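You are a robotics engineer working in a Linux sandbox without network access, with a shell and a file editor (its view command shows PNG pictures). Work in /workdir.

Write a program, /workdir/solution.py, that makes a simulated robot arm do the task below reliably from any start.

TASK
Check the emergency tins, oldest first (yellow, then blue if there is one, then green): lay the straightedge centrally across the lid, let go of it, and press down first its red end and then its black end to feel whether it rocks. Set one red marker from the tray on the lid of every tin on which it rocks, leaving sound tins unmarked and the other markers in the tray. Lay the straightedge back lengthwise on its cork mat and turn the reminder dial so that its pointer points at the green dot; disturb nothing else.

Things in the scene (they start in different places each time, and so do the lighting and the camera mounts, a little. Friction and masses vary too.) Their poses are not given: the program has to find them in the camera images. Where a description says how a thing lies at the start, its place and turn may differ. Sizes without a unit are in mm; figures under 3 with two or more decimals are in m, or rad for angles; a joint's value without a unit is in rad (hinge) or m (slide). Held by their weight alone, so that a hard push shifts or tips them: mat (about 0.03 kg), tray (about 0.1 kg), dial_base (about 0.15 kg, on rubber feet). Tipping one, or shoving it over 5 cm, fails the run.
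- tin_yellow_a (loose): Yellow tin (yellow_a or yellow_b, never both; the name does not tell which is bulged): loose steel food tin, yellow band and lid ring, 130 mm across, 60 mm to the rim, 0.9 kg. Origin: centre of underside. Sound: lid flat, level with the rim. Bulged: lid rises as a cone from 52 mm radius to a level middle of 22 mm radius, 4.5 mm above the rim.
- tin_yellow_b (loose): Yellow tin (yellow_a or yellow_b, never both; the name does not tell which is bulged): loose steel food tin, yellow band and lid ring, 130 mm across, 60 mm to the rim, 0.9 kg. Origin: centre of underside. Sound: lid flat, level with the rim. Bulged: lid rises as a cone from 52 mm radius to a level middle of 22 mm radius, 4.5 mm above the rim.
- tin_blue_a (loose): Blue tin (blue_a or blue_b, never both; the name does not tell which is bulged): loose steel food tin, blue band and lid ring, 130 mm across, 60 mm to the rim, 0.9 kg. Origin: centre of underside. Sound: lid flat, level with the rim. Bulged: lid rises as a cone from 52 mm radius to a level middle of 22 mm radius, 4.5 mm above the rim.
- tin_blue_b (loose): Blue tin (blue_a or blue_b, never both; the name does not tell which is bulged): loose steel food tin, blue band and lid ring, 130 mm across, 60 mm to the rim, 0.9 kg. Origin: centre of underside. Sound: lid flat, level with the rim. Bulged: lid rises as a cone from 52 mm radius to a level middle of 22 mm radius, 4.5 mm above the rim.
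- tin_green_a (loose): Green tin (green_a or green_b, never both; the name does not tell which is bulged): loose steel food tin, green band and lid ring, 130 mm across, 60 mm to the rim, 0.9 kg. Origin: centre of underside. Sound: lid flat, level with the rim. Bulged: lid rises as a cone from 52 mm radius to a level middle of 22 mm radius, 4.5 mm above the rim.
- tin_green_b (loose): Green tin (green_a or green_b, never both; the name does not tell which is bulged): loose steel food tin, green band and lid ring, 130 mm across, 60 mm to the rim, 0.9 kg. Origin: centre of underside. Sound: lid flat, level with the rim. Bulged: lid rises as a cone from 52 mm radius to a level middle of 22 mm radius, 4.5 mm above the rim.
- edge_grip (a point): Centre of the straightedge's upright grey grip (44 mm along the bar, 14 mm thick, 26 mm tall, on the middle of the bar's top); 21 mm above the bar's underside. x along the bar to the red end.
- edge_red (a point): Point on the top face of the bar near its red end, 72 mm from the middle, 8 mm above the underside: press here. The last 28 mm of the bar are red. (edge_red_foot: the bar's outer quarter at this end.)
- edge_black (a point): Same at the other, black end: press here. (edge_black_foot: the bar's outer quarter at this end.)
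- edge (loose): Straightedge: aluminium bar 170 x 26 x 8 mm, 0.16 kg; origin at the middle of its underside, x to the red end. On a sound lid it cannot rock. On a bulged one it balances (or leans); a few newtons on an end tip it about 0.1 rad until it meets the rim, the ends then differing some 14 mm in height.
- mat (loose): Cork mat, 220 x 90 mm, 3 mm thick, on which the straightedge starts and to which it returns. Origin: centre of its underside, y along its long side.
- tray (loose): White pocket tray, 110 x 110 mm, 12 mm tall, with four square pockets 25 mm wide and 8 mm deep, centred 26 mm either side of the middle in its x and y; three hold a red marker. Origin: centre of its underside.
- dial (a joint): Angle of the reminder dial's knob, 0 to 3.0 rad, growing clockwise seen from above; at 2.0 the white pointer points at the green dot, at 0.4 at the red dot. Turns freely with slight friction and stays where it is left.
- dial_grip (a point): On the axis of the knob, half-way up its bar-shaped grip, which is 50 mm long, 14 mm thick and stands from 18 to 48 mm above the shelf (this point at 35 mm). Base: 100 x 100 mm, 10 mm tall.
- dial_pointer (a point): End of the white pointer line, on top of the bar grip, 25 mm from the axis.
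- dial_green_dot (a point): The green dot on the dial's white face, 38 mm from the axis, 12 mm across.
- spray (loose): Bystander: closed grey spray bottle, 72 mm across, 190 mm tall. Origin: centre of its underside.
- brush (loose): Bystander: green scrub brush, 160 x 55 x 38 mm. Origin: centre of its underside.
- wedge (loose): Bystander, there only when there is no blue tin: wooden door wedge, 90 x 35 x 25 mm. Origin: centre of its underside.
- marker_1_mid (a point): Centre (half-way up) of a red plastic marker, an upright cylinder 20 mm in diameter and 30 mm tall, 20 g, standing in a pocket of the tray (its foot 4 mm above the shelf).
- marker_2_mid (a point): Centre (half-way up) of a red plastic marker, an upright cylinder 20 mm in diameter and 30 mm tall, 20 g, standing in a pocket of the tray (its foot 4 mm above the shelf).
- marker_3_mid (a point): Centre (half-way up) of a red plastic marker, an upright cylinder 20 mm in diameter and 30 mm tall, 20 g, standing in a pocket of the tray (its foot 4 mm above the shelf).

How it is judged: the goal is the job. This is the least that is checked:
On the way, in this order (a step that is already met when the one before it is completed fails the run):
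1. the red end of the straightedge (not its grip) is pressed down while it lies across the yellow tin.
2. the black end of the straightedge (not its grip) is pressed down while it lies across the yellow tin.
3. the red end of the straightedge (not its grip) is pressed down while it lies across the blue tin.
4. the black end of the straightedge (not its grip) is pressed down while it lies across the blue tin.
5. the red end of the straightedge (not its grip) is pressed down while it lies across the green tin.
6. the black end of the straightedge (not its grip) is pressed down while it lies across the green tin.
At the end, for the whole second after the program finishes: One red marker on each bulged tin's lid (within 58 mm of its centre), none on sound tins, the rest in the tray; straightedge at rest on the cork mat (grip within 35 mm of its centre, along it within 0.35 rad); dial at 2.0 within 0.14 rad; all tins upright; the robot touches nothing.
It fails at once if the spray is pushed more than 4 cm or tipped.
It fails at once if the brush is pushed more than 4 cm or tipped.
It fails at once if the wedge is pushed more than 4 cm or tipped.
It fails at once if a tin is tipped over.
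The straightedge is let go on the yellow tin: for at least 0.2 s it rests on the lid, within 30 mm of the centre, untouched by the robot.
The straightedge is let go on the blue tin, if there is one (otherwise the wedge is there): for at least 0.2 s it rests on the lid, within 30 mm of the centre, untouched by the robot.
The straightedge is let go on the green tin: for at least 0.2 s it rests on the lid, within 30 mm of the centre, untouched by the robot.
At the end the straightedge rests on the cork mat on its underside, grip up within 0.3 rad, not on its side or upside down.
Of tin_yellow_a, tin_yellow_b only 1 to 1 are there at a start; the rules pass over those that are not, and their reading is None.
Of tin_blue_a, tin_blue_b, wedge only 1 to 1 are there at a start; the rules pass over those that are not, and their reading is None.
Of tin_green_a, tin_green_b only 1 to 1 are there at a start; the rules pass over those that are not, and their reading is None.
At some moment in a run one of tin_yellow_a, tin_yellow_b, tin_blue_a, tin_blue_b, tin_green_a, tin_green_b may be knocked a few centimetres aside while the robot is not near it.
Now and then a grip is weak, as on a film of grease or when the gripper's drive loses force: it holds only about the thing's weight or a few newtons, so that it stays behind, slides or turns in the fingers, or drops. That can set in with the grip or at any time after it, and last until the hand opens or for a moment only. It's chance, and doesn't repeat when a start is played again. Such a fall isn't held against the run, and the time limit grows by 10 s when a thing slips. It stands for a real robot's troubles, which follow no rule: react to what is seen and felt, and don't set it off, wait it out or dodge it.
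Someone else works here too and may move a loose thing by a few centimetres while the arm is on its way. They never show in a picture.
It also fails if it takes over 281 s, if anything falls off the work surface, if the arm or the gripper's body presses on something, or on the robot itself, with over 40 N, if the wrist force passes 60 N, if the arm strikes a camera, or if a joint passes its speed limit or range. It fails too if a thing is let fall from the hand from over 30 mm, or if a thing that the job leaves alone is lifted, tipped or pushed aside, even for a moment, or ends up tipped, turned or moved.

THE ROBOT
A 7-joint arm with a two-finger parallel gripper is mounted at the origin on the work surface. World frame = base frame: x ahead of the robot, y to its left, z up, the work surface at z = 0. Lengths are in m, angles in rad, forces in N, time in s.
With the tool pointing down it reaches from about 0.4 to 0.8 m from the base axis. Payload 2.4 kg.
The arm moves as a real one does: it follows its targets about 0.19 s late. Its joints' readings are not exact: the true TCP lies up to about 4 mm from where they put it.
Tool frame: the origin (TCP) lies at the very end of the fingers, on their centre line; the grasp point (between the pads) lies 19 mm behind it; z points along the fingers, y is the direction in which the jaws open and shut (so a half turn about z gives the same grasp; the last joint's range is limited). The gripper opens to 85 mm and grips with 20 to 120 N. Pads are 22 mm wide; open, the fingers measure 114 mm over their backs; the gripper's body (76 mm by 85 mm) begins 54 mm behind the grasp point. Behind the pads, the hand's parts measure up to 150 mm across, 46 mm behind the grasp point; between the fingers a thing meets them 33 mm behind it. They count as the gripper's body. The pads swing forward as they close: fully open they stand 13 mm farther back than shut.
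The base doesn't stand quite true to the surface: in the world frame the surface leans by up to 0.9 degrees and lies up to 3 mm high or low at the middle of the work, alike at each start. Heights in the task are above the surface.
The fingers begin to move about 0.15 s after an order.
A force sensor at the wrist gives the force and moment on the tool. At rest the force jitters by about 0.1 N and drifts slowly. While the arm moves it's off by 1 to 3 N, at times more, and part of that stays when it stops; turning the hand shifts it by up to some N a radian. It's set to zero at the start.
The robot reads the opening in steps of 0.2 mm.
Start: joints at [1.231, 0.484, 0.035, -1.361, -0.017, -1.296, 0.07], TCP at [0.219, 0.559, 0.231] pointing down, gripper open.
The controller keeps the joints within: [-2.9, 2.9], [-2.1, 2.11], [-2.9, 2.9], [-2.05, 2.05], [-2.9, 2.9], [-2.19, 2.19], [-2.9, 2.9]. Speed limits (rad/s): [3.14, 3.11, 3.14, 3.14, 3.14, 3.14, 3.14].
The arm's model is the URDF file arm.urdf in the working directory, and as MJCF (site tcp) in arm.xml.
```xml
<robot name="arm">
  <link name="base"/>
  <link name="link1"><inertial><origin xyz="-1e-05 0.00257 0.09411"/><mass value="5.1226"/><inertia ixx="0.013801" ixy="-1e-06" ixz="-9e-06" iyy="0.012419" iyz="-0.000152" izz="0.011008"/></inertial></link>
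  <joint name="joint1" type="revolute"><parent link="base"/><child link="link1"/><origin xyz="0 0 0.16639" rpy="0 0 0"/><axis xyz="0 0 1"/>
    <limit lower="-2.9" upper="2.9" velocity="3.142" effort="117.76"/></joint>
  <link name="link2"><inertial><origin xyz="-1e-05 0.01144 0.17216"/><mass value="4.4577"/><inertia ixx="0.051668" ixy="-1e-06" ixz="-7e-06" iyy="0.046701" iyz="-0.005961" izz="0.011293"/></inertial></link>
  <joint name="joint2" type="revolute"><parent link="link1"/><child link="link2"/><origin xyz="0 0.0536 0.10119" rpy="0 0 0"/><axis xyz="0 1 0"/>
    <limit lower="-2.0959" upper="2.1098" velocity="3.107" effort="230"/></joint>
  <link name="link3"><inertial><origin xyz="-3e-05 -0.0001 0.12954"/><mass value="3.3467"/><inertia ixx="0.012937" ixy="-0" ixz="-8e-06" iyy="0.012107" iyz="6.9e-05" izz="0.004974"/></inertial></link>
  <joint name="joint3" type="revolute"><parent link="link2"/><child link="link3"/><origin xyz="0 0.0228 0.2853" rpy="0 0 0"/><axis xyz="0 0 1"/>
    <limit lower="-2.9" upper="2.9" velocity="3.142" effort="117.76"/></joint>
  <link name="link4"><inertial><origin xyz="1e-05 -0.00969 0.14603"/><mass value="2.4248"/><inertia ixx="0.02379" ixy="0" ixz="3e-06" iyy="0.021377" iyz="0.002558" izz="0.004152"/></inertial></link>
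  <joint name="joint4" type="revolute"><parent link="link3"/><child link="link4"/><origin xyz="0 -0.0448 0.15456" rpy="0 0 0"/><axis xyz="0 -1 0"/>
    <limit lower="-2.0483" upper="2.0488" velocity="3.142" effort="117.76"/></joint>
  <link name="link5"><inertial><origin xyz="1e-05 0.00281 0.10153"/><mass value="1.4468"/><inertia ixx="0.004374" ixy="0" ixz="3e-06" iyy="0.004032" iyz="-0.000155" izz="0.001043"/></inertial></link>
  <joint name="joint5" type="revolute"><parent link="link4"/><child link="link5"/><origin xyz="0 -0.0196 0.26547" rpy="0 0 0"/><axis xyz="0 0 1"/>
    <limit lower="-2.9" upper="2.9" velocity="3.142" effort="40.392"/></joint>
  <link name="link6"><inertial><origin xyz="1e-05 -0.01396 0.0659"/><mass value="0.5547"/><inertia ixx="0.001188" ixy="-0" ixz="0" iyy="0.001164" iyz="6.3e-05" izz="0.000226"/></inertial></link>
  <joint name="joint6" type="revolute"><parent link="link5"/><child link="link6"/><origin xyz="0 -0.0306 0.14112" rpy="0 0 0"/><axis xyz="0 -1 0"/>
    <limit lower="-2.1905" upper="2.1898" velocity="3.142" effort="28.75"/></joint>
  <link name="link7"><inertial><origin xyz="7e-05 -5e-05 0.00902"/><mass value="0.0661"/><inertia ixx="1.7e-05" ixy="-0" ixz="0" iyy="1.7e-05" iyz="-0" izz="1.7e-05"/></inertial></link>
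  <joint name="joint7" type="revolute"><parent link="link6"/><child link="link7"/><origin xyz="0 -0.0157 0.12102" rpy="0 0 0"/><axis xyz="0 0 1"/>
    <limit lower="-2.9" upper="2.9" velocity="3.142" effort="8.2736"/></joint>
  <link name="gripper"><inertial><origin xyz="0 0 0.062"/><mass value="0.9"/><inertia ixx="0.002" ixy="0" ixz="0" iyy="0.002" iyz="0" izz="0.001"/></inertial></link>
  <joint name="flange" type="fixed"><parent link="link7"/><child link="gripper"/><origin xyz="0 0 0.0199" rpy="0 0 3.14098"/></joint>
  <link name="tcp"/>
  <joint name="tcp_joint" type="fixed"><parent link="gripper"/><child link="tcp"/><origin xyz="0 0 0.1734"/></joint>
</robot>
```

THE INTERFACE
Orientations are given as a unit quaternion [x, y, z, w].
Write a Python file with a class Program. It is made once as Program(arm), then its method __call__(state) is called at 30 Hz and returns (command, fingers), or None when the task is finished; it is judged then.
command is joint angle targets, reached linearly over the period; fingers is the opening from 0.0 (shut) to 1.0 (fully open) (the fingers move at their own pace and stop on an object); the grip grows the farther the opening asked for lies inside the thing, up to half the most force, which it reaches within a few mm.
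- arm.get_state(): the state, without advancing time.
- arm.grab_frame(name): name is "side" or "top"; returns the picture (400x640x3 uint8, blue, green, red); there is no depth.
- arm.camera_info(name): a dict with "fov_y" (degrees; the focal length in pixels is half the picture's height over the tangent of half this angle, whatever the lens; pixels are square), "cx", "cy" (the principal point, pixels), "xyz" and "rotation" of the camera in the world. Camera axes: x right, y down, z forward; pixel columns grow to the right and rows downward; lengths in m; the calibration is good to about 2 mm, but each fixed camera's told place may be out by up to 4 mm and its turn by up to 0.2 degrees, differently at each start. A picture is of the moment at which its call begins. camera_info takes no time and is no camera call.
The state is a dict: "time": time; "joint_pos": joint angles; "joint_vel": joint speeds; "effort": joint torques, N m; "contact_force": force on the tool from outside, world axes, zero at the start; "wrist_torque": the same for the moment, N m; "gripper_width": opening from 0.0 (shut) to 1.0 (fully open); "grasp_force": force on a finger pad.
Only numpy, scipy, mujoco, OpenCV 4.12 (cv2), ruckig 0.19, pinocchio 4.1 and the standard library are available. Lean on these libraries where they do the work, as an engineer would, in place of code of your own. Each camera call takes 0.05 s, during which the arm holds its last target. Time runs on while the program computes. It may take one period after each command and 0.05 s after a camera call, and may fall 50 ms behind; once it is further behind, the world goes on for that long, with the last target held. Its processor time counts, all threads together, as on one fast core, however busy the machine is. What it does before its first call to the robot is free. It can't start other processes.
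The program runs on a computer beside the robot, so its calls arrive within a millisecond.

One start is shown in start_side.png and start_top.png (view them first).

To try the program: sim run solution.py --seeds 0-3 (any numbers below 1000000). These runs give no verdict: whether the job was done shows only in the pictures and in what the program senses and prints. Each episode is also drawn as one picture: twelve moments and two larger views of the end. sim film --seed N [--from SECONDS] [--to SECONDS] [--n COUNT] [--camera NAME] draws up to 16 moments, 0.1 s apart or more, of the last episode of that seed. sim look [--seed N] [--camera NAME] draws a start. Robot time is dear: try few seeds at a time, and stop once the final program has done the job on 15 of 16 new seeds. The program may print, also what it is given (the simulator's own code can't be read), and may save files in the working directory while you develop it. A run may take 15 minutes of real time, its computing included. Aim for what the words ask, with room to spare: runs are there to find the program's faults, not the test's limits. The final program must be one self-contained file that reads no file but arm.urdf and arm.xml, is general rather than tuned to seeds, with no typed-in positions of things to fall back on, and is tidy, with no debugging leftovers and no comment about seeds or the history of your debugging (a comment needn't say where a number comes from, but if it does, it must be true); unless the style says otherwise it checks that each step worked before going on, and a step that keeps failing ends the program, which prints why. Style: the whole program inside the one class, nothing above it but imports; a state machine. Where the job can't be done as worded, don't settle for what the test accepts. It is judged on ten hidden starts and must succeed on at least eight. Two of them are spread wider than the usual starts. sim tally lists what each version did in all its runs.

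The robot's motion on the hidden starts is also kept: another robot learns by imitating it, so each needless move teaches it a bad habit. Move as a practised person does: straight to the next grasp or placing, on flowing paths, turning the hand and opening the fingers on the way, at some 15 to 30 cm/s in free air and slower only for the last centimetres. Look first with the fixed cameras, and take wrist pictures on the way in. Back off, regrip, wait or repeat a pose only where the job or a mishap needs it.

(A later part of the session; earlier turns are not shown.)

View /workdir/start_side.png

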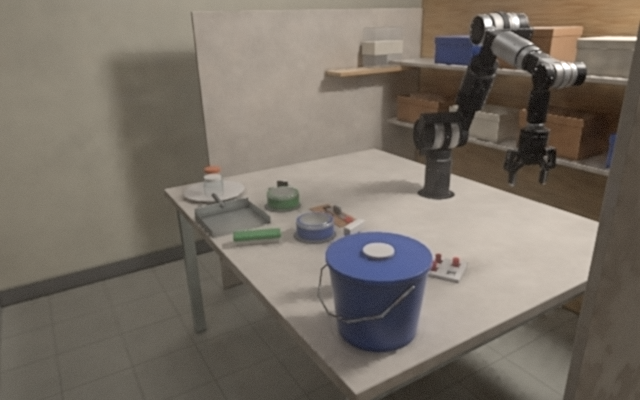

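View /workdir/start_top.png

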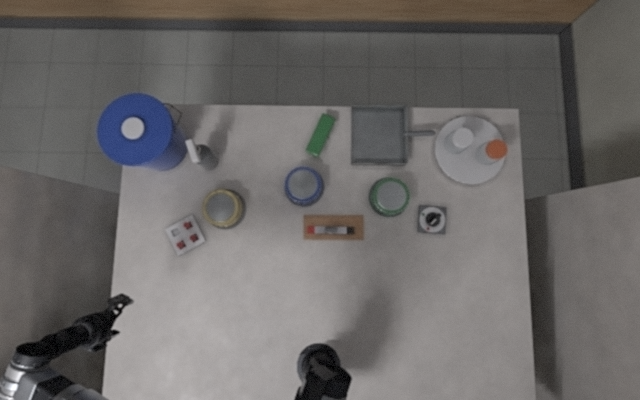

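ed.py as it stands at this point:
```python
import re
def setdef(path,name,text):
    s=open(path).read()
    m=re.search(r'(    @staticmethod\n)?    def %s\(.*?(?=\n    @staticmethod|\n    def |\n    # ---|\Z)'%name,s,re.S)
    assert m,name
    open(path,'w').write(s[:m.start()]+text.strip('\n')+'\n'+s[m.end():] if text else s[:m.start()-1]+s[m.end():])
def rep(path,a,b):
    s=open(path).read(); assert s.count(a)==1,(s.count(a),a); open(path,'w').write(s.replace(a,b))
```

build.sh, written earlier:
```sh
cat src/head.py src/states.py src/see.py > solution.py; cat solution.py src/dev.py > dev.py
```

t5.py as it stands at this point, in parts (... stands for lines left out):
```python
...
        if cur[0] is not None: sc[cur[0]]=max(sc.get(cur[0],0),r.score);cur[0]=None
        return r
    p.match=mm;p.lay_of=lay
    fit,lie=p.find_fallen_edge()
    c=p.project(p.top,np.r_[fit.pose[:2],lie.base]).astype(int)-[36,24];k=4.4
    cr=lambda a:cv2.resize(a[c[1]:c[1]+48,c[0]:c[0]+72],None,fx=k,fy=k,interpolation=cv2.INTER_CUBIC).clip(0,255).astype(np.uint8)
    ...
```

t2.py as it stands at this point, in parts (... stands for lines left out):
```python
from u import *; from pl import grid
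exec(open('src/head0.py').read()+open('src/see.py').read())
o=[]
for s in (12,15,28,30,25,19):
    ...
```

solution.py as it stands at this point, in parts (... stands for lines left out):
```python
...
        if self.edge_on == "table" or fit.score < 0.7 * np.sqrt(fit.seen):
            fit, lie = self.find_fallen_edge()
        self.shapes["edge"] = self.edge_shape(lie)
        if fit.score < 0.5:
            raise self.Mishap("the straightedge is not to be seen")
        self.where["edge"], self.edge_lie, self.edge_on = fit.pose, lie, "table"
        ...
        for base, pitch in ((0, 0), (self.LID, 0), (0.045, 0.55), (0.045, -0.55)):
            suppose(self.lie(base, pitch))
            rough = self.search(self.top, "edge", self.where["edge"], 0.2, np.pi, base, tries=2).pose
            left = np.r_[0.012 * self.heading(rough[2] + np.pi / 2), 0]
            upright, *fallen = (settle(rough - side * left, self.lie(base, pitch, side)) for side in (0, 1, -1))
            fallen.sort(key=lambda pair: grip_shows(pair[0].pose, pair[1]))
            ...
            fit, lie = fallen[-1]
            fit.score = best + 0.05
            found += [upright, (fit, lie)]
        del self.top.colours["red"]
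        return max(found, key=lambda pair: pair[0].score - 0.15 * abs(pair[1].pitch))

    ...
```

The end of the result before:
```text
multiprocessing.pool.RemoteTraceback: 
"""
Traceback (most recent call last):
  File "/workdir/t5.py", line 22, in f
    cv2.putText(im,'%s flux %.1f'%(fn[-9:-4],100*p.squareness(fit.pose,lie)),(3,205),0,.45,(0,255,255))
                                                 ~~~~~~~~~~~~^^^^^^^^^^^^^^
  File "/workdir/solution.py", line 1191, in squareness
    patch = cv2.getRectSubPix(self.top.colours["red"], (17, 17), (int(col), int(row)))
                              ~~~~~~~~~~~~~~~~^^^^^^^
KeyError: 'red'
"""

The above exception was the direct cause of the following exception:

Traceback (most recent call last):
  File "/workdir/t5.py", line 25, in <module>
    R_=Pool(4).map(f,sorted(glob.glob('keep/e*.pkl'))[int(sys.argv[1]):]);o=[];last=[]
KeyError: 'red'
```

```bash
cd /workdir; sed -i "s/    fit,lie=p.find_fallen_edge()/    fit,lie=p.find_fallen_edge();p.top.colours['red']=p.evidence(p.top.image,'red')/" t5.py; python t5.py 0 | sort | tr '\n' '|'; wc -l solution.py
```

```text
0.44 -1 54587|0.50 -1 49295|0.51 -1 43531|0.59 -1 34274|0.61 -1 59781|0.62 -1 55996|0.65 -1 13164|0.65 -1 47194|0.66 -1 37291|0.66 -1 42152|0.68 -1 12192|0.69 -1 45975|0.69 -1 89769|0.70 -1 18997|0.70 -1 49958|0.70 1 40950|0.71 -1 51833|0.71 -1 95388|0.72 -1 51967|0.73 -1 06054|0.73 -1 48000|0.73 -1 83559|0.74 1 48049|0.74 1 52709|0.75 1 32698|0.76 1 25979|0.77 -1 27018|0.78 1 24282|0.78 1 26471|0.78 1 27796|0.78 1 30782|0.79 1 20758|0.79 1 30482|0.79 1 30773|0.79 1 35464|0.80 -1 31072|0.80 -1 49907|0.80 1 11603|0.80 1 20481|0.81 -1 51708|0.81 1 17048|0.82 -1 44708|0.82 -1 53412|0.82 1 21945|0.83 -1 46125|0.83 1 38762|0.84 0 24200|0.84 1 37454|0.85 0 21051|0.85 1 35993|0.85 1 40228|0.89 1 39183|0.95 0 31473|0.95 0 36850|0.95 0 39595|0.96 0 38484|0.96 0 38497|0.96 0 39913|0.96 0 40838|0.96 0 41283|0.97 0 16160|0.97 0 16474|0.97 0 37022|0.98 0 17402|0.98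 0 18430|0.98 0 20045|0.98 0 26188|0.98 0 38660|0.98 0 73041|0.98 0 90273|0.99 0 11949|0.99 0 16326|0.99 0 37471|0.99 0 54951|1.00 0 21212|1.00 0 21618|1.00 0 27074|1.00 0 39756|1.00 0 45034|1.00 0 48194|1.00 0 49737|1.00 0 63235|1.00 0 70628|1.01 0 12873|1.01 0 19995|1.01 0 30637|1.01 0 35998|1.01 0 46615|1.01 0 77728|1.02 0 10613|1.02 0 17898|1.02 0 40896|1.03 -1 37089|1.03 0 13992|1.03 0 91625|1.04 0 24572|1.04 0 51380|1.05 0 49277|1.05 0 53291|1.05 0 55194|1.07 -1 41604|1.07 0 15470|1.07 1 58435|105 74|2.36 1 64475|3.23 1 61303|1334 solution.py
```

```bash
cd /workdir; python - <<'E'
from ed import *
P='src/see.py'
s=open(P).read();a=s.index("            left = np.r_[0.012");b=s.index('        del self.top.colours["red"]')
s=s[:a]+'''            fit, lie = settle(rough, self.lie(base, pitch))
            if self.squareness(fit.pose, lie) < 0.9:
                left = np.r_[0.012 * self.heading(rough[2] + np.pi / 2), 0]
                fit, lie = max((settle(rough - side * left, self.lie(base, pitch, side)) for side in (1, -1)),
                               key=lambda pair: grip_shows(pair[0].pose, pair[1]))
            found.append((fit, lie))
'''+s[b:]
s=s.replace('fit.score < 0.5:','fit.score < 0.43:')
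open(P,'w').write(s)
E
sh build.sh; python t5.py 0 | sort | tr '\n' '|'; sed -n 1,480p solution.py
```

```bash
cd /workdir; sed -n 480,830p solution.py
```

```text
0.44 -1 54587|0.50 -1 49295|0.61 -1 59781|0.63 -1 58435|0.66 -1 37291|0.68 -1 12192|0.71 -1 51833|0.72 -1 51967|0.73 -1 48000|0.74 1 48049|0.74 1 52709|0.79 1 35464|0.81 -1 51708|0.85 1 35993|0.87 1 41604|import itertools
from collections import Counter, deque
from types import SimpleNamespace

import cv2
import mujoco
import numpy as np
import ruckig
from scipy.ndimage import gaussian_filter1d, minimum_filter1d
from scipy.optimize import least_squares
from scipy.spatial.distance import cdist
from scipy.spatial.transform import Rotation


class Program:
    """Test the tins with the straightedge, mark the bulged ones, and set the reminder dial.

    A state machine. Each state is a generator that yields once per control period and returns the
    next state. A state that finds something amiss raises Mishap, which leads to `recover`.

        survey -> (take_edge -> lay_edge -> press_ends) per tin -> take_edge -> return_edge
               -> (take_marker -> set_marker) per bulged tin -> turn_dial -> inspect

    A thing's pose is (x, y, yaw). The hand's pose is (x, y, height above the surface, yaw, pitch):
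    the jaws close at right angles to the yaw, and the pitch is a turn about their line of closing.
    """

    class Mishap(Exception):
        """A step did not work."""

    class WeakGrip(Mishap):
        """The grip gave way while the thing was still all but resting."""

    TINS = ("yellow", "blue", "green")
    MAX_TRIES = 5

    # Sizes and heights, m
    SURFACE = np.array([0.0059, -0.0102, -0.005])   # height at the origin, slopes in x and y; probed
    LID, BULGE, BAR, MAT, TRAY, POCKET_FLOOR = 0.06, 0.0045, 0.008, 0.003, 0.012, 0.004
    GRIP_WIDTH, GRIP_LENGTH, MARKER_WIDTH, MARKER_LENGTH = 0.014, 0.044, 0.02, 0.03
    BAR_WIDTH, PRESS_ARM = 0.026, 0.072
    EDGE_HOLD, MARKER_HOLD, DIAL_HOLD = 0.014, 0.013, 0.027   # fingertips above the thing's underside
    LOW_HOLD = 0.004                                          # the same for a thing that has fallen over
    CRUISE = 0.112
    FOOT_RADIUS = 0.0775

    # Motion
    PERIOD, CAMERA_TIME, LOOK_EVERY = 1 / 30, 0.05, 0.35
    SPEED, NEAR_SPEED, TOUCH_SPEED = 0.27, 0.048, 0.013
    ACCELERATION, JERK = 0.8, 4.0
    METRES_PER_RADIAN = 0.16
    MAX_OPENING = 0.085
    MAX_TWIST = 2.7                                 # hand's yaw relative to its bearing from the base
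    RIGHTING_PITCH = 1.2
    TURNS = np.linspace(-1.6, 1.6, 33)
    SHOULDER, HAND_LENGTH, MIN_SPAN = 0.2676, 0.3143, 0.447

    # Outlines from above, as discs (along the yaw, across it, radius)
    HAND = np.array([[0, 0, 0.043], [0, 0.045, 0.024], [0, -0.045, 0.024]])
    FINGERS = np.array([[0, 0.03, 0.02], [0, -0.03, 0.02]])
    FINGERTIPS = np.array([[0, 0.026, 0.013], [0, -0.026, 0.013]])
    BAR_ENDS = np.array([[0.075, 0, 0.017], [-0.075, 0, 0.017]])

    # Seeing
    PICTURE = (400, 640)
    GREYS = ("light", "streak", "new")
    GOOD_FIT = 0.62
    ARM_CAPSULES = (
        ("link1", (0, 0, -0.16), (0, 0, 0.1), 0.08),
        ("link2", (0, 0, 0), (0, 0.02, 0.29), 0.085),
        ("link3", (0, 0.01, 0), (0, 0, 0.155), 0.08),
        ("link4", (0, -0.015, 0), (0, -0.02, 0.265), 0.05),
        ("link5", (0, 0, 0), (0, 0, 0.14), 0.046),
        ("link6", (0, 0.062, 0), (0, 0, 0), 0.045),
        ("link6", (0, -0.012, 0), (0, -0.016, 0.12), 0.034),
        ("gripper", (0, 0, 0), (0, 0, 0.07), 0.046),
        ("gripper", (0, -0.045, 0.1), (0, 0.045, 0.1), 0.028),
        ("gripper", (0, -0.025, 0.15), (0, 0.025, 0.15), 0.022))
    EDGE_CAPSULE = ("gripper", (-0.075, 0, 0.183), (0.075, 0, 0.183), 0.022)

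    def __init__(self, arm):
        cv2.setNumThreads(1)
        self.arm = arm
        self.model = mujoco.MjModel.from_xml_path("arm.xml")
        self.data = mujoco.MjData(self.model)
        self.shapes = self.make_shapes()
        self.top = self.make_camera("top")
        self.side = self.make_camera("side")

        self.state = arm.get_state()
        self.joints = np.array(self.state["joint_pos"])
        self.height_error = 0.0
        position, axes = self.kinematics(self.joints)
        self.goal = np.array([*position[:2], position[2] - self.surface(position),
                              np.arctan2(axes[1, 0], axes[0, 0]), 0.0])
        self.pose = self.goal.copy()        # as ordered now; `goal` is where the strokes will end
        self.tcp = self.goal[:3].copy()     # as measured
        self.strokes = []
        self.lead = 0.0
        self.opening = self.MAX_OPENING
        self.forces = deque(maxlen=12)
        self.held_width = None
        self.last_grip = None

        self.where = {}
        self.doubtful = set()               # things that were not where last seen and were not found
        self.last_seen = Counter()
        self.tins = []
        self.bulged = {}                    # the verdict on each tin tested so far
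        self.marked = set()
        self.stock = []                     # markers in the tray
        self.pockets = []
        self.strays = []                    # markers that got away
        self.marker_hold = self.MARKER_HOLD
        self.edge_on = "mat"                # or a tin, "table" or "hand"
        self.edge_lie = self.lie(self.MAT)
        self.red_side = 0.0                 # the held straightedge's yaw less the hand's
        self.pinch = None                   # where it is held, if not by its grip
        self.side_sees = set()              # the tins that the side camera makes out
        self.pointer = self.green_dot = None
        self.dial_left_at = None            # the pointer's direction as the jaws left it
        self.background = None

        self.trouble_spot = self.tcp
        self.failures = Counter()
        self.activity = self.survey()

    def __call__(self, state):
        self.state = state
        position, _ = self.kinematics(state["joint_pos"])
        self.tcp = position - [0, 0, self.surface(position) + self.height_error]
        self.forces.append(np.array(state["contact_force"]))
        while self.activity:
            try:
                next(self.activity)
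                return self.advance(), self.opening / self.MAX_OPENING
            except StopIteration as end:
                following = end.value
            except self.WeakGrip as mishap:
                following = self.retry("lift", mishap, self.regrip)
            except self.Mishap as mishap:
                step = self.activity.__name__
                following = self.retry(step, mishap, self.survey if step == "survey" else self.recover)
            self.activity = following and following()
        return None

    # -------------------------------------------------------------------- states

    def retry(self, step, reason, then):
        """Count a failure. Returns the state `then`, or None if this step keeps failing."""
        if step != "recover":
            self.trouble_spot = self.tcp
        attempt = (step, len(self.bulged), len(self.marked))
        self.failures[attempt] += 1
        if self.failures[attempt] >= self.MAX_TRIES:
            print(f"Giving up: {step} failed {self.MAX_TRIES} times, lastly because {reason}.")
            return None
        print(f"{self.state['time']:.1f} s, {step}: {reason}.")
        return then

    def next_tin(self):
        return next((tin for tin in self.tins if tin not in self.bulged), None)

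    def unmarked(self):
        return [tin for tin in self.tins if self.bulged.get(tin) and tin not in self.marked]

    def next_job(self):
        """The state that begins what is still to do with an empty hand, or None."""
        if self.edge_on == "table" and self.edge_is_hemmed_in():
            return self.free_edge
        if self.edge_lie.side:
            return self.right_edge
        if self.edge_on == self.next_tin():
            return self.press_ends
        if self.next_tin() or self.edge_on != "mat":
            return self.take_edge
        if self.unmarked():
            return self.take_stray if self.strays else self.take_marker
        if abs(self.dial_turn()) > 0.08:
            return self.turn_dial
        return None

    def carrying_job(self):
        """The state that puts down what the hand holds."""
        if self.edge_on != "hand":
            return self.set_marker
        if self.pinch is not None:
            return self.bring_edge
        if self.edge_lie.side:
            return self.right_edge
        return self.lay_edge if self.next_tin() else self.return_edge

    def survey(self):
        """Find everything while the arm is still out of the way."""
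        yield
        self.snap(self.top, frames=2)
        self.calibrate_top()
        self.tins = []
        for tin in self.TINS:
            fit = self.find(tin)
            if tin != "blue" or fit.score > self.GOOD_FIT:
                self.accept(tin, fit)
                self.tins.append(tin)
        self.accept("mat", self.find("mat", np.pi / 2))
        self.accept("edge", self.search(self.top, "edge", self.where["mat"], 0.07, np.pi, self.MAT, tries=3))
        self.accept("dial", self.find("dial", np.pi))
        self.where["spray"] = self.search(self.top, "spray", self.find_bucket(), 0.36, np.pi / 2, tries=6).pose
        self.read_dial()
        self.stock = [marker.pose for marker in self.see_markers()]
        if len(self.stock) != 3:
            raise self.Mishap(f"{len(self.stock)} markers show instead of 3")
        corner, *ends = sorted(self.stock, key=lambda a: sum(self.apart(a, b) for b in self.stock))
        self.pockets = np.array(self.stock + [sum(ends) - corner])
        self.remember_background()
        self.snap(self.side)
        self.calibrate_side()
        return self.take_edge

    def take_edge(self):
        """Take the straightedge by its grip, with the hand pitched to suit if it lies aslant."""
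        lie, fallen = self.edge_lie, self.edge_on == "table"

        def aim():
            edge = self.where["edge"]
            grip = edge[:2] + self.EDGE_HOLD * np.sin(lie.pitch) * self.heading(edge[2])
            return [*grip, self.nearest_yaw(edge, edge[2])]

        over_it = self.apart(self.goal, self.where["edge"]) < self.PRESS_ARM + 0.01
        yield from self.travel(aim, None if over_it or fallen else "edge", self.GRIP_WIDTH + 0.024,
                               lie.pitch * np.cos(self.where["edge"][2] - aim()[2]))
        yield from self.lower(lie.base + self.EDGE_HOLD * np.cos(lie.pitch), wary=fallen)
        yield from self.grip_edge(self.GRIP_WIDTH)
        if abs(lie.pitch) > 0.01:
            yield from self.move(height=self.CRUISE, pitch=0.0, overlap=0.3)
        return self.carrying_job()

    def free_edge(self):
        """Pinch the fallen straightedge, which lies against a tin, by its freer end."""
        edge, side = self.where["edge"], self.edge_lie.side
        offsets = np.array([(along, 0.012 * side, 0) for along in (-0.068, 0.068)])
        offset, end = max(zip(offsets, self.placed(offsets, edge)),
                          key=lambda pair: self.gap(self.FINGERS, [*pair[1][:2], edge[2]], self.tin_discs()))
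        width = self.BAR + 0.004 if side else self.BAR_WIDTH
        yield from self.travel(lambda: [*end[:2], self.nearest_yaw(end, edge[2])], opening=width + 0.014)
        yield from self.lower(0.002, wary=True)
        yield from self.grip_edge(width, tolerance=0.006)
        self.pinch = offset
        return self.bring_edge

    def bring_edge(self):
        """Put the straightedge, held by one end, down on the mat, where there is room to take it properly."""
        mat = self.where["mat"]
        yaw = self.nearest_yaw(mat, mat[2])
        place = self.placed(self.pinch, [*mat[:2], yaw + self.red_side])
        yield from self.travel(lambda: [*place[:2], yaw])
        yield from self.lower(0.002, wary=True)
        self.edge_on, self.where["edge"] = "table", mat.copy()
        yield from self.release()
        return self.retry("free_edge", "the straightedge lay against a tin", self.recover)

    def right_edge(self):
        """Take the straightedge, fallen on its side, by the ends of its grip, and tip it onto its underside."""
        edge, lie = self.where["edge"], self.edge_lie
        to_bar = edge[2] + lie.side * np.pi / 2
        grip = edge[:2] - 0.012 * self.heading(to_bar)
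        if not self.held_width:
            yield from self.travel(lambda: [*grip, self.nearest_yaw(grip, to_bar)], opening=self.GRIP_LENGTH + 0.022)
            yield from self.lower(lie.base + 0.002, wary=True)
            yield from self.grip_edge(self.GRIP_LENGTH)
        pose = self.righting_pose()
        yield from self.travel(lambda: pose[[0, 1, 3]])
        yield from self.move(pitch=pose[4], overlap=0.3)
        yield from self.lower(pose[2] - 0.008, wary=True)
        self.where["edge"] = np.r_[pose[:2], pose[3] + self.red_side]
        self.edge_on = "table"
        yield from self.release()
        return self.retry("right_edge", "the straightedge lay on its side", self.recover)

    def lay_edge(self):
        """Lay the straightedge across the next tin, turned so that both ends can be pressed, and let go."""
        tin, start = self.next_tin(), self.goal[3]
        hand = np.vstack([self.HAND + [along, 0, 0] for along in np.linspace(-1, 1, 5) * self.PRESS_ARM])

        def aim():
            place = self.where[tin]
            if self.apart(place, self.where["spray"]) < 0.125:
                place = place + 0.07 * (place - self.where["spray"])
            return self.roomiest([(*place[:2], start + turn) for turn in self.TURNS], start,
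                                 (hand, self.spray_discs(), 0.03), (self.BAR_ENDS, self.tin_discs(tin), 0.02))

        yield from self.travel(aim, tin)
        yield from self.set_down(tin, self.LID + self.BULGE + self.EDGE_HOLD, self.LID + self.EDGE_HOLD)
        yield from self.release_edge(tin)
        if self.tcp[2] > self.LID + self.BULGE + self.EDGE_HOLD + 0.008:
            raise self.Mishap("the straightedge had shifted in the fingers")
        return self.press_ends

    def press_ends(self):
        """Press the red end, then the black end; go round again only if the feel is unclear."""
        tin = self.next_tin()
        gives = []
        for _ in range(3):
            for end in (1, -1):
                gives.append((yield from self.press(end)))
            if not 0.5 < np.mean(gives) < 1.0:
                break
        self.bulged[tin] = np.mean(gives) > 0.75
        self.edge_lie = self.lie(self.height_of(tin))
        print(f"The {tin} tin is {'bulged' if self.bulged[tin] else 'sound'} "
              f"(rocking resistance {np.round(gives, 2)} N).")
        return self.take_edge

    def return_edge(self):
        """Lay the straightedge lengthwise on the mat, off its middle only if a tin crowds it."""
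        def aim():
            mat = self.where["mat"]
            yaw = self.nearest_yaw(mat, mat[2])
            places = mat[:2] + np.vstack([[0, 0], 0.015 * self.heading(yaw + np.arange(4) * np.pi / 2)])
            return self.roomiest([(*place, yaw) for place in places], yaw,
                                 (np.vstack([self.FINGERS, self.BAR_ENDS]), self.tin_discs(), 0.005))

        height = self.MAT + self.EDGE_HOLD
        yield from self.travel(aim, "mat")
        yield from self.set_down("mat", height, height)
        yield from self.release_edge("mat")
        return self.next_job() or self.inspect

    def take_marker(self):
        """Grip the marker in the tray that is easiest to reach."""
        start = self.goal.copy()

        def aim():
            markers = sorted(self.stock, key=lambda marker: self.apart(marker, start))
            options = [(*marker[:2], start[3] + turn) for marker in markers for turn in self.TURNS]
            return self.roomiest(options, start[3], (self.HAND, self.spray_discs(), 0.03),
                                 (self.FINGERS, self.tin_discs(), 0.015), (self.FINGERTIPS, self.marker_discs(), 0.014))

        yield from self.travel(aim, "markers", self.MARKER_WIDTH + 0.02)
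        yield from self.lower(self.POCKET_FLOOR + self.MARKER_HOLD)
        yield from self.grip(self.MARKER_WIDTH)
        self.marker_hold = self.MARKER_HOLD
        self.stock = [marker for marker in self.stock if self.apart(marker, self.goal) > 0.01]
        return self.set_marker

    def take_stray(self):
        """Grip a marker that got away. A low grip square to its outline suits it whether it stands or lies."""
        pose, tin = self.strays[0].pose, self.strays[0].tin
        on_tray = not tin and min(self.apart(pose, pocket) for pocket in self.pockets) < 0.035
        low_things = self.marker_discs() if tin or on_tray else self.low_discs()
        across, endwise = (self.nearest_yaw(pose, pose[2] + turn) for turn in (0, np.pi / 2))
        yaws = [across, endwise]
        if min(self.apart(pose, pocket) for pocket in self.pockets) < 0.006:
            yaws = self.goal[3] + self.TURNS
        target = self.roomiest([(*pose[:2], yaw) for yaw in yaws], across, (self.HAND, self.spray_discs(), 0.02),
                               (self.FINGERS, self.tin_discs(tin), 0.005), (self.FINGERTIPS, low_things, 0.008))
        widest = self.MARKER_LENGTH if target[2] == endwise else self.MARKER_WIDTH
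        floor = self.TRAY if on_tray else self.height_of(tin)
        yield from self.travel(lambda: target, opening=widest + 0.02)
        yield from self.lower(floor + self.LOW_HOLD, wary=True)
        yield from self.grip((self.MARKER_WIDTH + self.MARKER_LENGTH) / 2, tolerance=0.01)
        self.marker_hold = self.goal[2] - (self.POCKET_FLOOR if on_tray else floor)
        self.strays.pop(0)
        return self.set_marker

    def set_marker(self):
        """Stand the marker on the level middle of a bulged lid, keeping the tin nearest the dial for last."""
        tin = max(self.unmarked(), key=lambda name: self.apart(self.where[name], self.where["dial"]))
        start = self.goal[3]
        if len(self.unmarked()) == 1:       # begin the turn towards the dial on the way
            start += np.clip((self.dial_yaw() - start) / 2, -1.0, 1.0)

        def aim():
            options = [(*self.where[tin][:2], start + turn) for turn in self.TURNS]
            return self.roomiest(options, start, (self.HAND, self.spray_discs(), 0.03))

        height = self.height_of(tin)
        yield from self.travel(aim, tin)
        yield from self.set_down(tin, height + self.marker_hold, height + self.LOW_HOLD)
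        yield from self.release()
        self.marked.add(tin)
        return self.next_job() or self.inspect

    def turn_dial(self):
        """Grip the knob's bar and turn until the jaws, and so the pointer, line up with the green dot."""
        yield from self.travel(lambda: [*self.where["dial"][:2], self.dial_yaw()], "dial", self.GRIP_WIDTH + 0.022)
        yield from self.lower(self.DIAL_HOLD)
        yield from self.grip(self.GRIP_WIDTH)
        try:
            yield from self.move(yaw=self.goal[3] + self.dial_turn(), speed=0.22)
            yield from self.pause(0.15)
            if self.width() > self.GRIP_WIDTH + 0.001:
                raise self.Mishap("the knob turned in the fingers")
        except self.Mishap:
            yield from self.release()
            raise
        self.pointer = self.dial_left_at = self.green_dot
        yield from self.release()
        return self.inspect

    def inspect(self):
        """Withdraw, and see whether everything is as it should be."""
        yield from self.step_aside(self.where["dial"], 0.065)
        self.take_stock()
        if self.next_job():
            return self.retry("inspect", "the job is not yet done", self.next_job())
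        if self.strays:
            print("Giving up: a spare marker has been knocked out of the tray.")
        else:
            print(f"Done. Marked: {', '.join(sorted(self.marked)) or 'none'}.")
        return None

    def regrip(self):
        """Let the thing rest where it was taken, and take it again."""
        grip = self.last_grip
        yield from self.move(grip.pose[:2], grip.pose[2], speed=self.NEAR_SPEED, overlap=0.1)
        yield from self.release()
        yield from self.grip(grip.width, grip.tolerance)
        return self.carrying_job()

    def recover(self):
        """Get out of the camera's way, see how things lie now, and take up the job from there."""
        yield from self.pause(0.15)
        self.tare()
        yield from self.step_aside(self.trouble_spot, 0.13)
        self.take_stock()
        return self.carrying_job() if self.held_width else self.next_job() or self.inspect

    # ------------------------------------------------------------------ handling

    def height_of(self, support):
        if support in self.TINS:
            return self.LID + self.BULGE * self.bulged.get(support, 0.5)
        return self.MAT if support == "mat" else 0.0

    def width(self):
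        return self.state["gripper_width"] * self.MAX_OPENING

    def grip(self, width, tolerance=0.004):
        """Close on a thing of the given width. The pads give, so the opening then reads some 2 mm less."""
        before, self.opening = self.opening, max(0.0, width - tolerance - 0.008)
        yield from self.pause(0.25)
        widths = deque(maxlen=3)
        while len(widths) < 3 or np.ptp(widths) > 0.0005:
            widths.append(self.width())
            yield
        if abs(self.width() + 0.002 - width) > tolerance:
            self.opening = before
            yield from self.pause(0.3)
            raise self.Mishap(f"the fingers closed to {1000 * widths[-1]:.0f} mm, not {1000 * width:.0f} mm")
        self.held_width = self.width()
        self.last_grip = SimpleNamespace(pose=self.goal.copy(), width=width, tolerance=tolerance,
                                         force=self.state["grasp_force"])
        self.tare()

    def grip_edge(self, width, tolerance=0.004):
        yield from self.grip(width, tolerance)
        self.edge_on, self.red_side, self.pinch = "hand", self.where["edge"][2] - self.goal[3], None

    def release(self):
        self.opening, self.held_width = self.width() + 0.018, None
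        for _ in range(45):
            if self.width() > self.opening - 0.011:
                return
            yield
        raise self.Mishap("the fingers do not open")

    def release_edge(self, support):
        self.edge_on, self.edge_lie = support, self.lie(self.height_of(support))
        self.shapes["edge"] = self.edge_shape(self.edge_lie)
        self.where["edge"] = np.array([*self.goal[:2], self.goal[3] + self.red_side])
        yield from self.release()

    def lower(self, height, wary=False):
        """Bring the open fingers down round a thing, slowly for the last centimetres. When wary, as with
        a fallen thing, go slowly all the way and settle for the height at which the fingertips touch."""
        if wary:
            yield from self.move(height=min(height + 0.04, self.goal[2]), speed=self.NEAR_SPEED, overlap=0.2)
            yield from self.move(height=height, speed=0.025, until_touch=True)
        else:
            yield from self.move(height=min(height + 0.028, self.goal[2]), overlap=0.24)
multiprocessing.pool.RemoteTraceback: 
"""
Traceback (most recent call last):
  File "/workdir/t5.py", line 23, in f
    cv2.putText(im,'s%d p%.2f b%.0f | %.2f %.2f %.2f'%(lie.side,lie.pitch,lie.base*1e3,sc[-1],sc[0],sc[1]),(3,14),0,.45,(0,255,255))
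                                                                                       ~~^^^^
KeyError: -1
"""

The above exception was the direct cause of the following exception:

Traceback (most recent call last):
  File "/workdir/t5.py", line 25, in <module>
    R_=Pool(4).map(f,sorted(glob.glob('keep/e*.pkl'))[int(sys.argv[1]):]);o=[];last=[]
KeyError: -1
```

```text
            yield from self.move(height=min(height + 0.028, self.goal[2]), overlap=0.24)
            yield from self.move(height=height, speed=self.NEAR_SPEED)

    def set_down(self, support, highest, lowest):
        """Lower the held thing until it is felt to rest; the fingertips should then be between these heights."""
        yield from self.move(height=min(highest + 0.028, self.goal[2]), overlap=0.24)
        yield from self.move(height=highest + 0.005, speed=self.NEAR_SPEED, overlap=0.12, until_touch=True)
        if not self.strokes:
            return
        yield from self.confirm(support)
        _, stopped = yield from self.feel_down(lowest - 0.008)
        # A weak grip slides down the thing instead of stopping; the thing rests if its support is there.
        if not stopped and self.last_seen[support] < self.state["time"] - 5:
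            raise self.Mishap("nothing was felt below the hand")

    def confirm(self, support):
        """A last look, from above or else from the side, that what is to bear the thing is still there."""
        moved = yield from self.glance(support)
        if support in self.side_sees and self.last_seen[support] < self.state["time"] - 0.3:
            self.snap(self.side)
            if self.moved_in_side_view(support):
                self.side_sees.discard(support)
                self.doubtful.add(support)
        if support in self.doubtful or (moved and self.apart(self.where[support], self.goal) > 0.015):
            self.brake()
            raise self.Mishap(f"moved at the last moment: {support}")

    def feel_down(self, floor):
        """Creep down to a firm stop, but no lower than `floor`, and stay pressed on it.
        Returns rows of (height, force) from the way down, and whether there was a stop."""
        trace = []
        self.add_stroke(np.r_[self.goal[:2], floor, self.goal[3:]], self.TOUCH_SPEED)
        while self.push() < 3.5 and self.tcp[2] > floor + 0.001:
            trace.append([self.tcp[2], *self.forces[-1]])
            self.check_hold()
            yield
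        self.halt(sink=0.0003)
        return np.reshape(trace, (-1, 4)), self.push() >= 3.5

    def press(self, end):
        """Press one end (1: red, -1: black) with the shut fingers; returns how much it resisted rocking.

        A bar that rocks meets the fingertips some 4 mm above its firm stop and, as it tips, pushes
        them up and drags them outward by about a newton each. A bar on a sound lid gives neither.
        """
        edge = self.where["edge"]
        outward = end * self.heading(edge[2])
        spot, top = edge[:2] + self.PRESS_ARM * outward, self.LID + self.BAR
        if self.apart(self.goal, edge) < 0.01:
            self.add_stroke(np.r_[spot, top + 0.017, self.goal[3:]], self.SPEED)
            while self.time_left() > 0.1:
                if self.apart(self.pose, edge) > 0.045:
                    self.opening = 0.0
                yield from self.guarded_tick()
        else:
            yield from self.travel(lambda: [*spot, self.nearest_yaw(spot, edge[2])], opening=0.0)
            yield from self.move(height=top + 0.017, overlap=0.12)
        trace, stopped = yield from self.feel_down(top - 0.009)
        yield from self.pause(0.25)
        above, resistance = trace[:, 0] - self.tcp[2], trace[:, 1:] @ [*outward, 1]
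        rocking, free = (above > 0.0008) & (above < 0.0033), (above > 0.0058) & (above < 0.0115)
        if not stopped or abs(self.tcp[2] - top) > 0.007 or free.sum() < 4:
            raise self.Mishap("the straightedge does not lie as it should")
        self.height_error += 0.5 * (self.tcp[2] - top)
        self.goal[2] -= 0.5 * (self.tcp[2] - top)
        return resistance[rocking].mean() - resistance[free].mean()

    # -------------------------------------------------------------- making room

    def tin_discs(self, but=None):
        return [(*self.where[tin][:2], 0.066) for tin in self.tins if tin != but]

    def marker_discs(self):
        return [(*marker[:2], 0.01) for marker in self.stock]

    def low_discs(self):
        return [(*pocket[:2], 0.035) for pocket in self.pockets] + [(*self.where["dial"][:2], 0.062)]

    def gap(self, discs, pose, obstacles):
        """The narrowest gap between discs at a pose and obstacle discs. An obstacle right at the pose
        is the thing to be handled and does not count."""
        others = np.reshape([disc for disc in obstacles if self.apart(disc, pose) > 0.005], (-1, 3))
        gaps = cdist(self.placed(discs, pose)[:, :2], others[:, :2]) - discs[:, 2:] - others[:, 2]
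        return gaps.min(initial=np.inf)

    def edge_is_hemmed_in(self):
        """Whether a tin leaves no room for the fingers at the grip of the fallen straightedge."""
        lie = self.edge_lie
        fingers = np.array([(along, -0.012 * lie.side, 0.022) for along in (-0.04, 0.04)]) if lie.side else self.FINGERS
        return (lie.base < 0.015 and self.apart(self.where["edge"], self.where["mat"]) > 0.02
                and self.gap(fingers, self.where["edge"], self.tin_discs()) < 0)

    def righting_pose(self):
        """The nearest pose on free table in which the hand can lie almost flat, pitched to either side."""
        obstacles = self.tin_discs() + self.low_discs()
        landing = np.array([(0.02, across, 0.035) for across in (-0.06, 0, 0.06)])
        pitch = self.RIGHTING_PITCH * self.edge_lie.side * -np.sin(self.red_side)

        def cost(pose):
            self.kinematics(self.solve(pose, rounds=12))
            balls = np.array([(*end, radius) for ends, radius in self.capsules() for end in np.linspace(*ends, 3)])
            low = balls[balls[:, 2] - balls[:, 3] < self.LID + 0.015]
            gaps = (self.gap(low[:, [0, 1, 3]], np.zeros(3), obstacles), self.gap(landing, pose[[0, 1, 3]], obstacles),
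                    self.gap(balls[:, [0, 1, 3]], np.zeros(3), self.spray_discs()) - 0.08)
            strained = np.any(np.abs(self.data.qpos) > self.model.jnt_range[:, 1] - 0.05)
            return (self.apart(pose, self.goal) + 0.05 * abs(pose[3] - self.goal[3])
                    + 100 * max(0, 0.012 - min(gaps)) + 100 * strained)

        return min((np.r_[reach * self.heading(bearing), 0.025, bearing + turn, pitch] for reach, bearing, turn in
                    itertools.product((0.44, 0.5), np.linspace(-1.2, 1.2, 17), (-np.pi / 2, np.pi / 2))), key=cost)

    def spray_discs(self):
        return [(*self.where["spray"][:2], 0.04)]

    def twist(self, xy, yaw):
        return abs(yaw - np.arctan2(xy[1], xy[0]))

    def nearest_yaw(self, xy, yaw, then=0.0):
        """Of the yaws that give the same grasp, the nearest that leaves the wrist room to turn by `then`."""
        yaws = self.goal[3] + self.wrap(yaw - self.goal[3], np.pi) + np.pi * np.array([0, -1, 1])
        return next(y for y in yaws if max(self.twist(xy, y), self.twist(xy, y + then)) < self.MAX_TWIST)

    def dial_turn(self):
        return self.wrap(self.green_dot - self.pointer)

    def dial_yaw(self):
        return self.nearest_yaw(self.where["dial"], self.pointer, self.dial_turn())

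    def roomiest(self, options, yaw, *needs):
        """The option (x, y, yaw) that keeps the wanted gaps with the least turning from `yaw`.
        Each need is (discs that go with the hand, obstacle discs, wanted gap)."""
        def cost(option):
            crowding = sum(max(0, gap - self.gap(discs, option, obstacles)) for discs, obstacles, gap in needs)
            overtwisted = self.twist(option, option[2]) > self.MAX_TWIST - 0.15
            return abs(option[2] - yaw) + 200 * crowding + 100 * overtwisted

        return min(options, key=cost)

    def detour(self, start, end):
        """The point to pass through if the straight way runs too close to the spray, else None."""
        spray, way = self.where["spray"][:2], np.subtract(end[:2], start[:2])
        along = (spray - start[:2]) @ way / (way @ way + 1e-9)
        away = start[:2] + along * way - spray
        berth = min(0.15, self.apart(start, spray), self.apart(end, spray))
        if 0 < along < 1 and np.hypot(*away) < berth - 0.005:
            return spray + away * (berth + 0.02) / np.hypot(*away)
        return None

    def cruise_height(self, end):
        """High enough to pass over the tins and over any marker that stands on one along the way."""
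        way = np.linspace(self.goal[:2], end[:2], 20)
        over_marker = any(cdist(way, [self.where[tin][:2]]).min() < 0.1 for tin in self.marked)
        return self.CRUISE + over_marker * (0.02 if self.held_width else 0.005)

    # -------------------------------------------------------------------- moving

    def kinematics(self, joints):
        self.data.qpos[:] = joints
        mujoco.mj_kinematics(self.model, self.data)
        return self.data.site_xpos[0].copy(), self.data.site_xmat[0].reshape(3, 3).copy()

    def capsules(self, with_edge=False):
        """The robot's outline as (two ends, radius), for the joint angles last given to `kinematics`."""
        for body, start, end, radius in self.ARM_CAPSULES + (self.EDGE_CAPSULE,) * with_edge:
            link = self.data.body(body)
            yield np.array([start, end]) @ link.xmat.reshape(3, 3).T + link.xpos, radius

    def solve(self, pose, rounds=2):
        """Joint angles for a pose of the hand, which leans inward where the elbow could fold no farther."""
        target = pose[:3] + [0, 0, self.surface(pose) + self.height_error]
        attitude = Rotation.from_euler("xyz", [np.pi, pose[4], pose[3]])
        span = np.linalg.norm(target - attitude.apply([0, 0, self.HAND_LENGTH]) - [0, 0, self.SHOULDER])
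        lean = 0.003 * np.logaddexp(0, (self.MIN_SPAN - span) / 0.003) * 1.15 / self.HAND_LENGTH
        attitude = Rotation.from_rotvec(lean * np.array([-pose[1], pose[0], 0]) / np.hypot(*pose[:2])) * attitude
        joints, jacobian = self.joints.copy(), np.zeros((7, 7))
        jacobian[6, 2] = 1                  # the third joint stays put, which keeps the elbow up
        for _ in range(rounds):
            position, axes = self.kinematics(joints)
            mujoco.mj_comPos(self.model, self.data)
            mujoco.mj_jacSite(self.model, self.data, jacobian[:3], jacobian[3:6], 0)
            error = np.r_[target - position, (attitude * Rotation.from_matrix(axes.T)).as_rotvec(), 0]
            change = np.linalg.solve(jacobian, error)
            joints += change / max(1, np.abs(change).max() / 0.4)
        return joints

    def add_stroke(self, target, speed):
        """Start a smooth straight stroke from the present goal. Strokes that overlap in time add up,
        which rounds the corners of the path."""
        change = target - self.goal
        length = max(np.linalg.norm(change[:3]), self.METRES_PER_RADIAN * np.hypot(change[3], 2 * change[4]))
        if length > 1e-5:
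            wish, profile = ruckig.InputParameter(1), ruckig.Trajectory(1)
            wish.current_position, wish.target_position = [0.0], [length]
            wish.max_velocity, wish.max_acceleration, wish.max_jerk = [speed], [self.ACCELERATION], [self.JERK]
            ruckig.Ruckig(1).calculate(wish, profile)
            self.strokes.append(SimpleNamespace(direction=change / length, profile=profile, time=0.0))
            self.goal = np.array(target)

    def advance(self):
        """Joint targets for this period."""
        for stroke in self.strokes:
            stroke.time += self.PERIOD + self.lead
        self.lead = 0.0
        self.strokes = [s for s in self.strokes if s.time < s.profile.duration]
        self.pose = self.goal - self.way_left()
        self.joints = np.clip(self.solve(self.pose), *(self.model.jnt_range + [0.01, -0.01]).T)
        return self.joints.copy()

    def way_left(self):
        return sum(s.direction * (s.profile.at_time(s.profile.duration)[0][0] - s.profile.at_time(s.time)[0][0])
                   for s in self.strokes)

    def time_left(self):
        return max((s.profile.duration - s.time for s in self.strokes), default=0.0)

    def halt(self, sink=0.0):
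        """Stop where the hand really is, which is some way behind its orders."""
        self.strokes = []
        self.goal = np.r_[self.tcp - [0, 0, sink], self.pose[3:]]

    def tare(self):
        """Take the present force as the normal one."""
        self.forces.extend([self.forces[-1]] * self.forces.maxlen)

    def push(self):
        """How much the upward force has just risen."""
        return self.forces[-1][2] - np.median([force[2] for force in self.forces])

    def brake(self):
        """Come smoothly to rest in free air."""
        for stroke in self.strokes:
            wish = ruckig.InputParameter(1)
            wish.control_interface = ruckig.ControlInterface.Velocity
            wish.current_position, wish.current_velocity, wish.current_acceleration = stroke.profile.at_time(stroke.time)
            wish.max_acceleration, wish.max_jerk = [2 * self.ACCELERATION], [4 * self.JERK]
            ruckig.Ruckig(1).calculate(wish, stroke.profile)
            stroke.time = 0.0
        self.goal = self.pose + self.way_left()

    def check_hold(self):
        if self.held_width and self.width() < self.opening + 0.003:
            self.held_width = None
            if self.edge_on == "hand":
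                self.edge_on, self.where["edge"] = "table", np.r_[self.tcp[:2], self.pose[3] + self.red_side]
            self.brake()
            raise self.Mishap("the thing slipped out of the fingers")
        if (self.held_width and self.state["grasp_force"] < 0.3 * self.last_grip.force
                and np.linalg.norm(self.tcp - self.last_grip.pose[:3]) < 0.005 and self.goal[2] > self.tcp[2] + 0.01):
            self.halt()
            raise self.WeakGrip("the grip gave way")

    def guarded_tick(self):
        self.check_hold()
        sizes = np.linalg.norm(self.forces, axis=1)
        if sizes[-1] - np.median(sizes) > 9 and sizes[-1] > sizes[-4:].min() + 4:
            self.halt(sink=-0.005)
            raise self.Mishap("the hand met something")
        yield

    def pause(self, seconds):
        for _ in range(round(seconds / self.PERIOD)):
            yield

    def move(self, xy=None, height=None, yaw=None, pitch=None, speed=SPEED, overlap=0.0, until_touch=False):
        """Make a stroke, handing over to the next one `overlap` seconds before its end."""
        target = self.goal.copy()
        for index, value in ((slice(2), xy), (2, height), (3, yaw), (4, pitch)):
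            if value is not None:
                target[index] = value
        self.add_stroke(target, speed)
        mine = self.strokes[-1:]
        while any(s.profile.duration - s.time > overlap for s in mine):
            if until_touch and self.push() > 4.5:
                self.halt(sink=-0.002)
                return
            yield from self.guarded_tick()

    def travel(self, aim, watch=None, opening=None, pitch=0.0):
        """Rise and cross to above aim() = (x, y, yaw), following the watched thing if it is moved."""
        target = aim()
        height = self.cruise_height(target)
        if self.goal[2] < height:
            yield from self.move(height=height, overlap=0.3 if self.marked else 0.42)
        if opening is not None:
            self.opening = opening
        via = self.detour(self.goal, target)
        if via is not None:
            yield from self.move(via, height, (self.goal[3] + target[2]) / 2, overlap=0.5)
        self.add_stroke(np.array([*target[:2], height, target[2], pitch]), self.SPEED)
        while self.time_left() > 0.56:
            until = max(0.56, self.time_left() - self.LOOK_EVERY)
            while self.time_left() > until:
                yield from self.guarded_tick()
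            if (yield from self.glance(watch)):
                target = aim()
                self.add_stroke(np.array([*target[:2], height, target[2], pitch]), 0.6 * self.SPEED)
        while self.time_left() > 0.42:
            yield from self.guarded_tick()
        if watch in self.doubtful:
            raise self.Mishap(f"lost sight of: {watch}")

    def glance(self, watch):
        """Take a picture in passing, with the orders leading so as to bridge the camera's pause.
        Returns whether anything has been moved."""
        self.lead = self.CAMERA_TIME / 2
        yield from self.guarded_tick()
        self.snap(self.top)
        moved = [self.track(name) for name in {*self.tins, watch} - {"markers", None}]
        if watch == "markers":
            moved.append(self.track_markers())
        self.lead = self.CAMERA_TIME / 2
        yield
        return any(moved)

    def step_aside(self, place, radius):
        """Rise and move the least that shows the top camera this place and, if it can, the other things."""
        rim = self.heading(np.arange(8) * np.pi / 4)
        areas = [(place, radius)] * 5 + [(self.where[name], 0.05) for name in self.tins + ["mat", "dial"]]
        areas += [(marker, 0.03) for marker in self.stock]
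        points = np.vstack([middle[:2] + size * np.vstack([rim, rim / 2]) for middle, size in areas])
        cols, rows = self.project(self.top, np.c_[points, np.full(len(points), self.LID / 2)]).astype(int).T
        height, best = self.CRUISE + 0.04, (np.inf, self.goal[:2])
        for distance, direction in itertools.product((0.06, 0.12, 0.18, 0.25, 0.33, 0.42), rim):
            xy = self.goal[:2] + distance * direction
            if (0.4 < np.hypot(*xy) < 0.74 and self.apart(xy, self.where["spray"]) > 0.16
                    and self.detour(self.goal, xy) is None and self.twist(xy, self.goal[3]) < self.MAX_TWIST):
                mask = self.sight_mask(self.top, self.solve(np.r_[xy, height, self.goal[3], 0], rounds=6))
                best = min(best, (distance + 0.02 * np.sum(mask[rows, cols] == 0), xy), key=lambda pair: pair[0])
        yield from self.move(height=height, overlap=0.4)
        yield from self.move(pitch=0.0, overlap=0.5)
        yield from self.move(best[1])
        yield from self.pause(0.2)

    # ------------------------------------------------------------------ geometry

    def surface(self, xy):
        """Height of the work surface in the world frame."""
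        return self.SURFACE[0] + np.asarray(xy)[..., :2] @ self.SURFACE[1:]

    @staticmethod
    def heading(yaw):
        return np.stack([np.cos(yaw), np.sin(yaw)], -1)

    @staticmethod
    def wrap(angle, period=2 * np.pi):
        return (angle + period / 2) % period - period / 2

    @staticmethod
    def apart(a, b):
        return float(np.hypot(a[0] - b[0], a[1] - b[1]))
```

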